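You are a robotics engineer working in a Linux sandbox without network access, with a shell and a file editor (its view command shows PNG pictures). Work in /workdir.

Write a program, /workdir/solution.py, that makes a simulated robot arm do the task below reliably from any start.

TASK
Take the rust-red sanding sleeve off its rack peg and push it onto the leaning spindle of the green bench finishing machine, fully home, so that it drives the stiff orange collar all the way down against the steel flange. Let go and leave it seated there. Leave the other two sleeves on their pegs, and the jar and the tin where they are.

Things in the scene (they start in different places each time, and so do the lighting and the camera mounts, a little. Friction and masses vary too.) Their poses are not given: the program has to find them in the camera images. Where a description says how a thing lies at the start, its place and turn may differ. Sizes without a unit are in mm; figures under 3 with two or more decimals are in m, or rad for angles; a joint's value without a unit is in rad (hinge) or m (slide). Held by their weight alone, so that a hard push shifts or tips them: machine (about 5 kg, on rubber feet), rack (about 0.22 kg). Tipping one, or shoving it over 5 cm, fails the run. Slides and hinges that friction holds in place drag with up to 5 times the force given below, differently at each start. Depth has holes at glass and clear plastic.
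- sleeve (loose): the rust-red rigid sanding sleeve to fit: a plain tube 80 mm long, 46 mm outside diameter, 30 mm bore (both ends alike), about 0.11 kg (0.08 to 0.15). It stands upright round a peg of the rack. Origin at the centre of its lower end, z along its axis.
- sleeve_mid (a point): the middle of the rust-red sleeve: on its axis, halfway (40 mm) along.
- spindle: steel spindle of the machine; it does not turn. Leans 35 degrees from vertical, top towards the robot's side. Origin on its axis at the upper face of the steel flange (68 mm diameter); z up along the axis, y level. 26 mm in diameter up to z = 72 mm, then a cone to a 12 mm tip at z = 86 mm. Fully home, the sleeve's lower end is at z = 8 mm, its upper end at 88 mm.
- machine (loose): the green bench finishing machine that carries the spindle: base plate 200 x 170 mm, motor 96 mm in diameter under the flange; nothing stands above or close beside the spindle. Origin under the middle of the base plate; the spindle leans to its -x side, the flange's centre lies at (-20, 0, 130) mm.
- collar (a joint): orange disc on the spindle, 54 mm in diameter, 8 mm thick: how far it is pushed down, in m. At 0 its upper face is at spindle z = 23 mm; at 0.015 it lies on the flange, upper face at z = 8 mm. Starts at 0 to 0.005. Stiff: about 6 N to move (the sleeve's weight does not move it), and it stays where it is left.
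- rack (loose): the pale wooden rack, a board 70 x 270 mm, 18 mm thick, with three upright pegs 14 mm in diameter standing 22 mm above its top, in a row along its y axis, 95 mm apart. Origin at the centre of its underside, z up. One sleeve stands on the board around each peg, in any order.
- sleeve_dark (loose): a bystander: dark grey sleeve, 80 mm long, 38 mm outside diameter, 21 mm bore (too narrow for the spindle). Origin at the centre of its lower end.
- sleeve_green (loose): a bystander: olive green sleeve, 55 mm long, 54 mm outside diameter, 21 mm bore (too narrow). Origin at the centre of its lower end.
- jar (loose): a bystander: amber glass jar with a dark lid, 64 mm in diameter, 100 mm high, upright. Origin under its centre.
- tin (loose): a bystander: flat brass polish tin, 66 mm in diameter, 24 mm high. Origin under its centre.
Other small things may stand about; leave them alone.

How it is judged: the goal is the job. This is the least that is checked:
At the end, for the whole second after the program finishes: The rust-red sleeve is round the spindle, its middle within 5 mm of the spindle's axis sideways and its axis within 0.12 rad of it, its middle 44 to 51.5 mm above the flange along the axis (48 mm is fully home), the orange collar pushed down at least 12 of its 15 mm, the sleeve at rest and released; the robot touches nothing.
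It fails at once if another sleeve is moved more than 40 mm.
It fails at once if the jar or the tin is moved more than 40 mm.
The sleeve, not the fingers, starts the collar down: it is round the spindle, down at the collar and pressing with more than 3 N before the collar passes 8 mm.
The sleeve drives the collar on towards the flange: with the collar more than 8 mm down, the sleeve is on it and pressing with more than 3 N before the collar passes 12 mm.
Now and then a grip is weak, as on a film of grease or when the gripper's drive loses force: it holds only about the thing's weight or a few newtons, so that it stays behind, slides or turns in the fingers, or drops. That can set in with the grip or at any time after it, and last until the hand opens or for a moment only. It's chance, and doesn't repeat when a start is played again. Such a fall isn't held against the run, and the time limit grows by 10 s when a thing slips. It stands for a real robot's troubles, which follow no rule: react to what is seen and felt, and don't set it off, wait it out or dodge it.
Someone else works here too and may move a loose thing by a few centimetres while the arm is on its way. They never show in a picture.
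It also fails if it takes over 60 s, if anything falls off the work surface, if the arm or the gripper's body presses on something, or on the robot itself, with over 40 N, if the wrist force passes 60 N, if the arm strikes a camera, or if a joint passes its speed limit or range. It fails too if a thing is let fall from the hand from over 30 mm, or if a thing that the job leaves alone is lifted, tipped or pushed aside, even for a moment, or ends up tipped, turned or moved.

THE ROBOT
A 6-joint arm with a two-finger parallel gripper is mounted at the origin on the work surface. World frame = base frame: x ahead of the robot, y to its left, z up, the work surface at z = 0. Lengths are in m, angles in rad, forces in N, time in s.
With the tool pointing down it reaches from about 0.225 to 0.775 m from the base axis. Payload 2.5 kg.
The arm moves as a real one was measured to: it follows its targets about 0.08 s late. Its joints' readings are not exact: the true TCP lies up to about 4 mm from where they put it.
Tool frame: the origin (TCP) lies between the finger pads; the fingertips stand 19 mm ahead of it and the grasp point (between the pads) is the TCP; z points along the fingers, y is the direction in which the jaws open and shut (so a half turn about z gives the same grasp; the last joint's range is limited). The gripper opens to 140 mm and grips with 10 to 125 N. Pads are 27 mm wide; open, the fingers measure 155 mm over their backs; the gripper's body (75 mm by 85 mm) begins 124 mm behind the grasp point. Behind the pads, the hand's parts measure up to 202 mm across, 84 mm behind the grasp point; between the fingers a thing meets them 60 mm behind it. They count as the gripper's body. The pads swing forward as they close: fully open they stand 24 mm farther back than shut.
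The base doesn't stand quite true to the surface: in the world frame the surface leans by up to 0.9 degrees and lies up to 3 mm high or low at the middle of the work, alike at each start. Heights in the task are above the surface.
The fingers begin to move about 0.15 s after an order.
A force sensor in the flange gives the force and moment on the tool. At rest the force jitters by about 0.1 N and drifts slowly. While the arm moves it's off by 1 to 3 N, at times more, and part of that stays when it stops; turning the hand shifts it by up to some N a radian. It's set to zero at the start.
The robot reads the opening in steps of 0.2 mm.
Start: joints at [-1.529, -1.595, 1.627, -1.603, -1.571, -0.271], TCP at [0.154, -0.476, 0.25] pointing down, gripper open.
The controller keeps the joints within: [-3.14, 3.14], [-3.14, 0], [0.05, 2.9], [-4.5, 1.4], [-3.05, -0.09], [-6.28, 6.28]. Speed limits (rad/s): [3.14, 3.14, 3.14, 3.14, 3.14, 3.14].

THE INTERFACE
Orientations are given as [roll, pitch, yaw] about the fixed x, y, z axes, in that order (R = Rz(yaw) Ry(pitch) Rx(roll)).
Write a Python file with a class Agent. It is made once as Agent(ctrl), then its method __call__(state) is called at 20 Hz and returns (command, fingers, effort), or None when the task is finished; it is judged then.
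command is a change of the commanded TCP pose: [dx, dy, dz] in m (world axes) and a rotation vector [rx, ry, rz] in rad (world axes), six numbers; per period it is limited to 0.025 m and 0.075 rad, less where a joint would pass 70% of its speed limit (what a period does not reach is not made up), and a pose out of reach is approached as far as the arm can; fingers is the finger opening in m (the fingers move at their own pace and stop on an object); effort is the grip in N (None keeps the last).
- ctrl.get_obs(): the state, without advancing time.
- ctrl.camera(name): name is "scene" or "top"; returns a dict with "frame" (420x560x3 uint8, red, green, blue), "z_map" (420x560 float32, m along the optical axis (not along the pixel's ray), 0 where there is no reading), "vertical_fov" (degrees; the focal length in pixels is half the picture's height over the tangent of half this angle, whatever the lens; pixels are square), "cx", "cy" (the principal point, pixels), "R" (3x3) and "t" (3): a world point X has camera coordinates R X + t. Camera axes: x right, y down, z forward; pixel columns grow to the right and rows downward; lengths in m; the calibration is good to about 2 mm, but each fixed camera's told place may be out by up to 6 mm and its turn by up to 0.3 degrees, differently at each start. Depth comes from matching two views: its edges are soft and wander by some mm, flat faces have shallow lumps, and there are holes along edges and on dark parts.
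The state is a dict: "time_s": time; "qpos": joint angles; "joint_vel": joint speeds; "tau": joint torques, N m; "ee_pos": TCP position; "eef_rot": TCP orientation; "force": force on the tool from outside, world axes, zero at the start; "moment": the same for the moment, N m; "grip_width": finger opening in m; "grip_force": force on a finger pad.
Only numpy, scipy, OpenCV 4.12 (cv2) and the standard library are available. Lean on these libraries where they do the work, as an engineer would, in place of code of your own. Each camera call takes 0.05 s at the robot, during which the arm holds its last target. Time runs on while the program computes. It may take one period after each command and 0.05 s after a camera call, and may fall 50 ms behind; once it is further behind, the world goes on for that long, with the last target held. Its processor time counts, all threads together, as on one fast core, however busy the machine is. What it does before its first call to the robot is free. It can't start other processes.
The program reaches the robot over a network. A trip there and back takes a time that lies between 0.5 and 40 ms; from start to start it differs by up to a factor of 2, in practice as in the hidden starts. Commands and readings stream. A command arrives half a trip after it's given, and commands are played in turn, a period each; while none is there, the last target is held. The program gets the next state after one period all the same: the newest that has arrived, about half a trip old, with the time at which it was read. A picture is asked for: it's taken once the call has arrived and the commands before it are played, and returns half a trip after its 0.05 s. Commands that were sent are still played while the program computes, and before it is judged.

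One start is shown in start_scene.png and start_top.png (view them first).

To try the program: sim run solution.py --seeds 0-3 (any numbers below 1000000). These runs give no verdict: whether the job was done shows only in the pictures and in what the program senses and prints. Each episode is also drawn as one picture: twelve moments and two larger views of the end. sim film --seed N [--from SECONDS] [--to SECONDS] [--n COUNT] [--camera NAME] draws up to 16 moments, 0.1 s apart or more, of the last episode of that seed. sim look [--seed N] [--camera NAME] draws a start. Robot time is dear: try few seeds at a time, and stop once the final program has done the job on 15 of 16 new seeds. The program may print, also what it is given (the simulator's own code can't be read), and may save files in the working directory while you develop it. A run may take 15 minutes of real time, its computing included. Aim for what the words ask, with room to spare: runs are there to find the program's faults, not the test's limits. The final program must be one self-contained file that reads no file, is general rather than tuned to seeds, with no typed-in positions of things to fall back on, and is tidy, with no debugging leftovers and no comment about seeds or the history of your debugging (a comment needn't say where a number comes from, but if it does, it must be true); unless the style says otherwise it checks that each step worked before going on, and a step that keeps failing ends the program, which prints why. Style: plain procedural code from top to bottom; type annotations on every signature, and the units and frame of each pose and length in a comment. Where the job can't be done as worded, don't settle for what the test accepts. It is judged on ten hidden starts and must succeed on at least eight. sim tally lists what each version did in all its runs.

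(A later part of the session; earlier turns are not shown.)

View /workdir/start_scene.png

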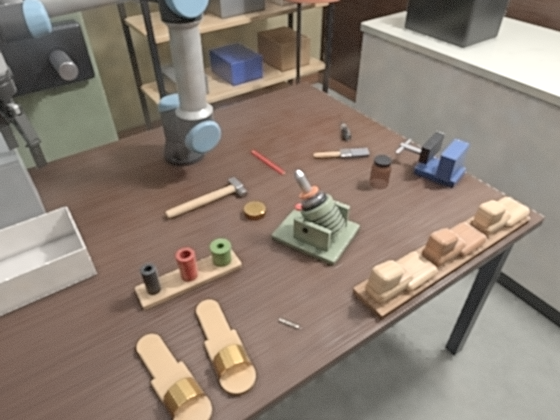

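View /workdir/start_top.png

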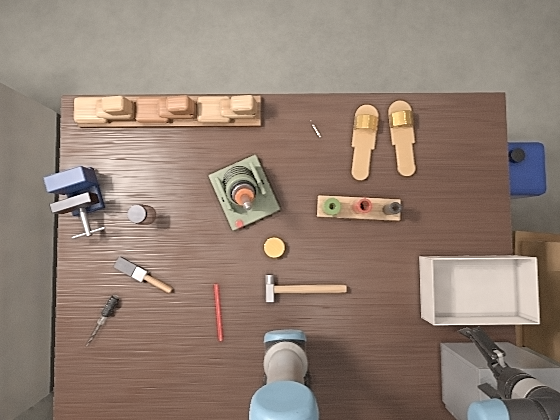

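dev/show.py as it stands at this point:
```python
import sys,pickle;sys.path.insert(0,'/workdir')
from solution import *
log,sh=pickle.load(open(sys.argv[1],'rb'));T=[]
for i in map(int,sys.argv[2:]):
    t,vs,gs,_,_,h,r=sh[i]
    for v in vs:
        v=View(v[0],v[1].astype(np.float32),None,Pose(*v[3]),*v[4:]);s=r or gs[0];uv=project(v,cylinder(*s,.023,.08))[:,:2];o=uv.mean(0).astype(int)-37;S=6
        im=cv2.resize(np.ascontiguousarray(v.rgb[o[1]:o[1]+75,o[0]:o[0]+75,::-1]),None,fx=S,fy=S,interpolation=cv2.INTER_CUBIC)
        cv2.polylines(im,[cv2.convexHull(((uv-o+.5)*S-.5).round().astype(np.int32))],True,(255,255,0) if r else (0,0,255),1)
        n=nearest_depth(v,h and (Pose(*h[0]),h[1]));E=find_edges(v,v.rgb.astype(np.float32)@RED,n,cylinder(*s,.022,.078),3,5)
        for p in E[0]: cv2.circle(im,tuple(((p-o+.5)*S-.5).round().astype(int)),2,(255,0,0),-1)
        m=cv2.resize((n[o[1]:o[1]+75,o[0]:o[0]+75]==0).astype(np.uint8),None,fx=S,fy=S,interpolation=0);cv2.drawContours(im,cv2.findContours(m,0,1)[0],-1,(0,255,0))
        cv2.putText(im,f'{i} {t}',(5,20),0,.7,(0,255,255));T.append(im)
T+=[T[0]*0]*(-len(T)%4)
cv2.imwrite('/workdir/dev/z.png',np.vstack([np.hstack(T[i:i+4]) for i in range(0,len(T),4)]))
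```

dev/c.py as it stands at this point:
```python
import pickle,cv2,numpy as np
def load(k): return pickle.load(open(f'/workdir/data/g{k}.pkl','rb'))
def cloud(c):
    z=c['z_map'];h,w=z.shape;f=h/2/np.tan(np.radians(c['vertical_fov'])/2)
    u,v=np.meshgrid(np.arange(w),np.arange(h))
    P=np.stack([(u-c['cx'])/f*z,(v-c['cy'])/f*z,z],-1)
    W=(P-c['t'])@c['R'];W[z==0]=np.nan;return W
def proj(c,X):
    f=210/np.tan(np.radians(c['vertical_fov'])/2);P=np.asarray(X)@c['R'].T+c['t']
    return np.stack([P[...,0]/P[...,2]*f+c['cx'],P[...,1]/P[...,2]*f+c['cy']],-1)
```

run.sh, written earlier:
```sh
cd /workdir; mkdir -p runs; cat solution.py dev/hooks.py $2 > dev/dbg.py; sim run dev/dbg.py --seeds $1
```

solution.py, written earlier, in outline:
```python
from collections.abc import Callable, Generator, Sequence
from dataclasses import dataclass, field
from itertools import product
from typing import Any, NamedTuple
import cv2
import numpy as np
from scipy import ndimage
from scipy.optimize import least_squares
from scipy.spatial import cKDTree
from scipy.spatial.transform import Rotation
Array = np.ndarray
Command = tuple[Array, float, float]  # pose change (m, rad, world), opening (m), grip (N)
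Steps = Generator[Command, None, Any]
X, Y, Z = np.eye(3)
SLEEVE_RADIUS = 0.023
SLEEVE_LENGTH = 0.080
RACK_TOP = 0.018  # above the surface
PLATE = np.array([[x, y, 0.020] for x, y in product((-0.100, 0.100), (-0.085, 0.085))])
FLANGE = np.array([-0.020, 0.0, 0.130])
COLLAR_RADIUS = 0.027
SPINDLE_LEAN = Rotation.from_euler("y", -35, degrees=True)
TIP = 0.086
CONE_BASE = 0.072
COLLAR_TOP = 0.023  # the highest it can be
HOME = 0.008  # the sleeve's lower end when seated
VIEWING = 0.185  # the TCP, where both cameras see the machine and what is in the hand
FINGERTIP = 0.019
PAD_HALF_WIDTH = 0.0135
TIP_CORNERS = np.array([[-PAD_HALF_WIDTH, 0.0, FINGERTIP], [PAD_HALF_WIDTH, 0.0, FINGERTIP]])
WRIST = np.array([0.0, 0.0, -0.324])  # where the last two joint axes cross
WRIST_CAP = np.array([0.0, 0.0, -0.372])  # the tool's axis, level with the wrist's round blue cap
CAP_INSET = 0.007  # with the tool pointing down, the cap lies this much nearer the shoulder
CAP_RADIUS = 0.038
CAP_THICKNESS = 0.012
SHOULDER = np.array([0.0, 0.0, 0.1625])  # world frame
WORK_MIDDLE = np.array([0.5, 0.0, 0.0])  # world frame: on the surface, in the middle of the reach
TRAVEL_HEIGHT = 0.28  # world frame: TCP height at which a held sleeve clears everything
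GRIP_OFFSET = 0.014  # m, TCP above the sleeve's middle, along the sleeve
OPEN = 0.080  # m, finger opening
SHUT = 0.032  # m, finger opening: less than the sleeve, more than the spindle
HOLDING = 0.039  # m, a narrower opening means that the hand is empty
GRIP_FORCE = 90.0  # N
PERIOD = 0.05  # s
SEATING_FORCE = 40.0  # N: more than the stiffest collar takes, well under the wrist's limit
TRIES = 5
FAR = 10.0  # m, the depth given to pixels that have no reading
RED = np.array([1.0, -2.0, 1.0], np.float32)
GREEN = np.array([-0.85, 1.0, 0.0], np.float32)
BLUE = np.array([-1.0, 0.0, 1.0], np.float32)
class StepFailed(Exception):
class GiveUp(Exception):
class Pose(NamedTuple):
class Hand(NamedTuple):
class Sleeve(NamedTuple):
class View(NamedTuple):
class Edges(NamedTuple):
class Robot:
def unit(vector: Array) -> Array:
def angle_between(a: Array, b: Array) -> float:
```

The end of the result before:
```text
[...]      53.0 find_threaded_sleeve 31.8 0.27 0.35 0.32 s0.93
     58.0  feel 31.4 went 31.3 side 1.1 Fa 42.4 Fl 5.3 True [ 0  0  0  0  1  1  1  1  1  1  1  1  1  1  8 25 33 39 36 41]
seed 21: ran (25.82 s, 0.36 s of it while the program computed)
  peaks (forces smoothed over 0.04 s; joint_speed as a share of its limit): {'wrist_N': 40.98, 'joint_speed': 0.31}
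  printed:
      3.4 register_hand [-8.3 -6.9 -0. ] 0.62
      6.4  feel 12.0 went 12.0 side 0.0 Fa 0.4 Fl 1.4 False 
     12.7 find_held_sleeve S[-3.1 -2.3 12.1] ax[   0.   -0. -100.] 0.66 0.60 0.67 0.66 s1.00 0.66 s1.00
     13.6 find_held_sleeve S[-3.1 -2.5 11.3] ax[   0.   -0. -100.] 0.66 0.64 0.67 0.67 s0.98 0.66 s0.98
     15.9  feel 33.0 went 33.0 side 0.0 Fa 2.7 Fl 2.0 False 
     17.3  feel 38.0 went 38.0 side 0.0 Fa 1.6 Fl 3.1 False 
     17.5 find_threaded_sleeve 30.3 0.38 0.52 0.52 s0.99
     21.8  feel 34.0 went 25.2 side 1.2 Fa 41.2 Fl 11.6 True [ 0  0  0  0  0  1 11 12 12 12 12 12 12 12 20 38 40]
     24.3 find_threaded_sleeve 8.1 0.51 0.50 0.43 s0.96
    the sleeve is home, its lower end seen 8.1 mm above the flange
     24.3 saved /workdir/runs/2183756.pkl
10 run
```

```bash
cd /workdir; rm runs/*; cat > dev/inj_stop.py <<'E'

def INJECT(s,st,r):
    return None if st['time_s']>27 else r
E
bash dev/run.sh 20-20 dev/inj_stop.py; python3 dev/show.py runs/*.pkl 0 1 4 8 12 14 15 ; cp dev/z.png dev/z1.png;  sim film --seed 17 --from 3.4 --to 3.6 --n 1 --camera top
```

View /workdir/dev/z1.png

```text
seed 20: ran (28.35 s, 0.38 s of it while the program computed)
  peaks (forces smoothed over 0.04 s; joint_speed as a share of its limit): {'wrist_N': 42.27, 'joint_speed': 0.69}; upsets: ['machine was moved 26 mm at 12.7 s']
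  printed:
      0.0  fit [-4.5 -4.9  0. ] 0.70 0.70 s0.73
      0.0  fit [-1.8  2.6  0. ] 0.89 0.91 s0.93
      0.0 find_spindle P[545.7 262.8 130.1] [  0.1 -34.7  10.8] 0.94 0.46
      0.0 find_threaded_sleeve None 0.17 0.00 0.07 s0.00
      0.0 find_loose_sleeve S[ 459.5 -393.5   57.5] ax[  0.5  -0.1 100. ] 0.87 0.69 0.82 0.62 0.61 s0.87
      0.0 plan_grasp P[ 459.6 -393.5   71.5] [ 179.8   -0.1 -134.7] S[ 459.5 -393.5   57.5] ax[  0.5  -0.1 100. ] 
      3.1 register_hand [-3.4  6.8 -0. ] 0.72
      3.1  fit [ 0.7 -0.1  0. ] 0.70 0.70 s0.86
      4.2  fit [ 0. -0.  0.] 0.59 0.61 s0.86
      6.1  feel 12.0 went 12.0 side 0.0 Fa 0.5 Fl 0.7 False 
      7.0  fit [ 1.1 -2.6  0. ] 0.48 s0.87
      7.9  fit [ 0.   0.  14.8] 0.45 0.45 s0.89
     12.1 find_spindle P[542.5 269.7 130.1] [  0.1 -34.7  10.7] 0.83 0.46
     12.1 find_held_sleeve S[ 4.8  6.9 17.6] ax[   0.   -0. -100.] 0.67 0.68 0.68 0.68 s1.00 0.68 s1.00
     13.0 find_spindle P[521.2 285.5 130.3] [  0.1 -34.7  10.8] 0.77 0.46
     13.0 find_held_sleeve S[ 5.2  7.3 18. ] ax[   0.   -0. -100.] 0.68 0.69 0.69 0.66 s1.00 0.68 s1.00
     13.8 find_spindle P[521.2 285.4 130.3] [  0.1 -34.7  10.8] 0.81 0.47
     13.8 find_held_sleeve S[ 5.5  7.6 17.9] ax[   0.   -0. -100.] 0.70 0.69 0.70 0.67 s1.00 0.69 s1.00
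     16.1  feel 33.0 went 33.0 side 0.0 Fa 4.1 Fl 6.3 False 
     17.6  feel 38.0 went 38.0 side 1.8 Fa 15.8 Fl 9.7 False 
     17.8 find_threaded_sleeve 29.0 0.42 0.44 0.44 s1.00
     23.4  feel 34.0 went 29.6 side 1.2 Fa 41.1 Fl 8.4 True [ 0  0  0  1 -1  0  0 12 12 13 13 12 12 12 12 12 26 31 35 37 39 40]
     25.9 find_spindle P[523.9 285.8 130.2] [  0.1 -34.7  10.9] 0.93 0.46
     25.9 find_threaded_sleeve None 0.49 0.47 0.48 s0.91
     27.0 saved /workdir/runs/2185505.pkl
seed 20 drawn, picture: /workdir/pics/film_36_20.png
1 run
picture: /workdir/pics/part_1_17.png
```

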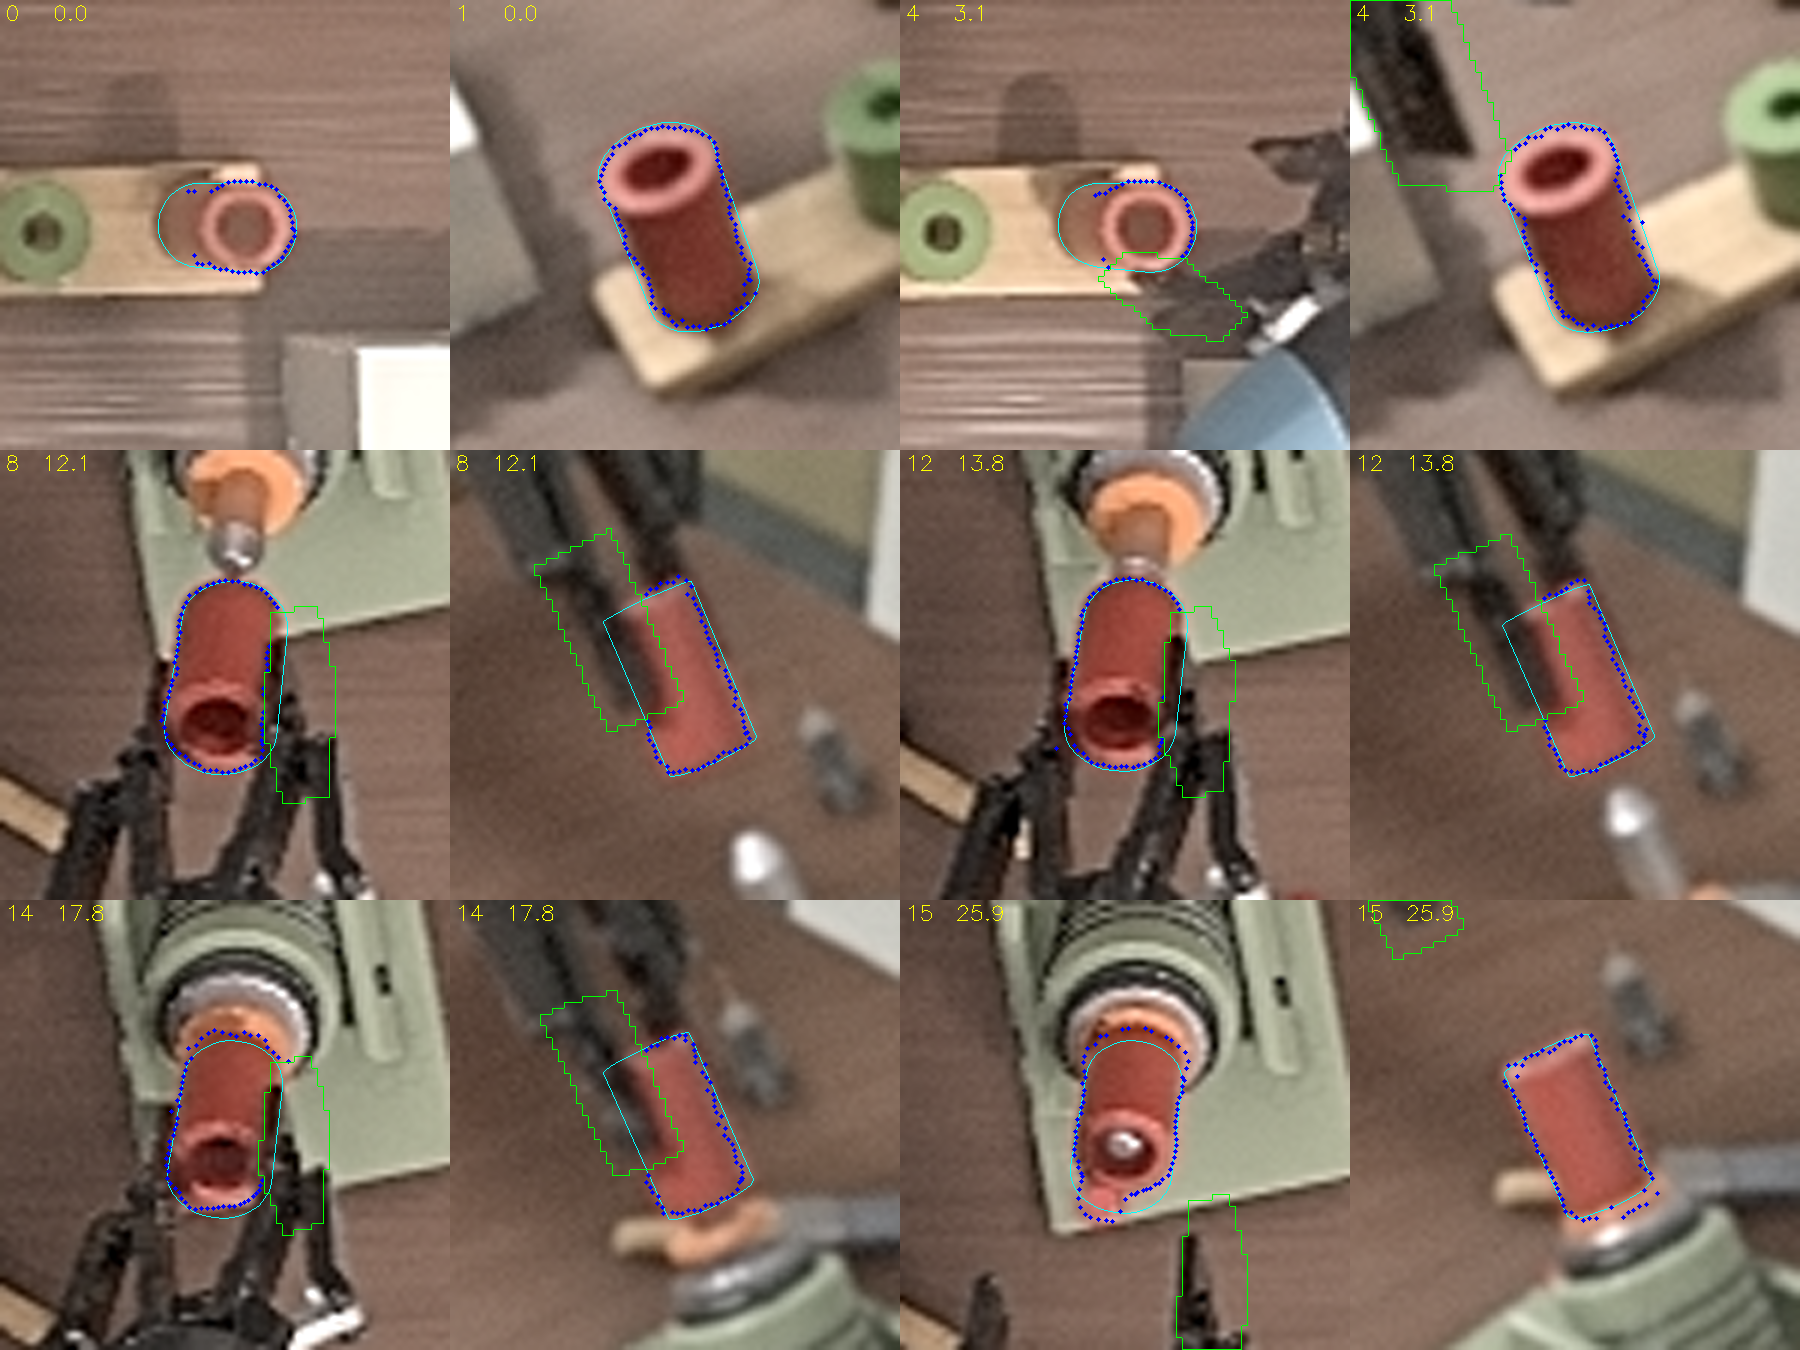

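```bash
cd /workdir/dev; cat > t6.py <<'E'
import sys,time,pickle,glob;sys.path.insert(0,'/workdir')
from solution import *
import solution as S
from c import load
np.set_printoptions(precision=1,suppress=True,linewidth=200)
class C:
    def __init__(s,d): s.d=d;s.i=0
    def camera(s,n): s.i+=1;return s.d[n][(s.i//2)%4]
T=[]
def tile(v,V,col,con):
    uv=project(v,V)[:,:2];o=uv.mean(0).astype(int)-25;K=6
    im=cv2.resize(v.rgb[o[1]:o[1]+50,o[0]:o[0]+50,::-1].astype(np.uint8),None,fx=K,fy=K,interpolation=cv2.INTER_CUBIC)
    cv2.polylines(im,[cv2.convexHull(((uv-o+.5)*K-.5).round().astype(np.int32))],True,(255,255,0),1)
    for p in find_edges(v,v.rgb@col,nearest_depth(v),V,2,con).pixels: cv2.circle(im,tuple(((p-o+.5)*K-.5).round().astype(int)),2,(255,0,0),-1)
    T.append(im)
def test(v,sp):
    top,sc=v;ax=sp.rot.apply(Z);OR=np.array([1,0,-1],np.float32)
    col=lambda q,d=np.zeros(3):cylinder(sp.pos+(.0165+q)*ax+d,ax,.026,.008)
    q,s=fit_outline([top],[nearest_depth(top)],OR,5,lambda c:col(c[0]),(.003,));tile(top,col(q[0]),OR,5)
    c,s2=fit_outline([sc],[nearest_depth(sc)],OR,4,lambda c:col(q[0],np.r_[c,0]),(.01,.01));tile(sc,col(q[0],np.r_[c,0]),OR,4)
    mr=sp.rot*SPINDLE_LEAN.inv();P=sp.pos+mr.apply(PLATE-FLANGE)
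    p,s3=fit_outline([sc],[nearest_depth(sc)],GREEN,2,lambda c:P+np.r_[c,0],(.01,.01))
    print('q',q*1e3,round(s,2),'collar',c*1e3,round(s2,2),'plate',p*1e3,round(s3,2))
for k in range(8):
    d=load(k);b=Robot(C(d),d['st'],None,.14);b.target=tool_pose(b)
    register_cameras(b);v=look(b);test(v,find_spindle(b,v[0]))
log,sh=pickle.load(open(glob.glob('../runs/*.pkl')[0],'rb'))
for i in (2,):
    vs=[View(v[0].astype(np.float32),v[1].astype(np.float32),None,Pose(*v[3]),*v[4:]) for v in sh[i][1]]
    test(vs,Pose(np.array([.5457,.2628,.1301]),Rotation.from_euler('xyz',[.1,-34.7,10.8],True)))
cv2.imwrite('z.png',np.vstack([np.hstack(T[i:i+6]) for i in range(0,18,6)]))
E
python3 t6.py
```

View /workdir/dev/z.png

View /workdir/pics/part_1_17.png

```text
q [0.2] 0.82 collar [3.7 3. ] 0.98 plate [6.3 0.2] 0.67
q [-2.2] 0.88 collar [0.7 0.3] 0.81 plate [ 8.3 -7.2] 0.66
q [-1.1] 0.91 collar [ 5.  -1.5] 0.81 plate [ 8.6 -7.2] 0.66
q [0.8] 0.84 collar [10.3 -3.1] 0.79 plate [ 8.8 -6.5] 0.68
q [-1.4] 0.89 collar [ 6.4 -4.7] 0.87 plate [ 7.7 -7. ] 0.67
q [-0.8] 0.84 collar [ 0.3 -0.2] 0.87 plate [ 3.8 -5.5] 0.66
q [2.] 0.89 collar [ 7.6 -4.1] 0.91 plate [ 8.5 -6.1] 0.68
q [3.4] 0.88 collar [12.4 -7.3] 0.89 plate [15.2 -9.3] 0.57
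q [-1.1] 0.84 collar [ 5.6 -8.1] 0.93 plate [  7.6 -13.1] 0.57
```

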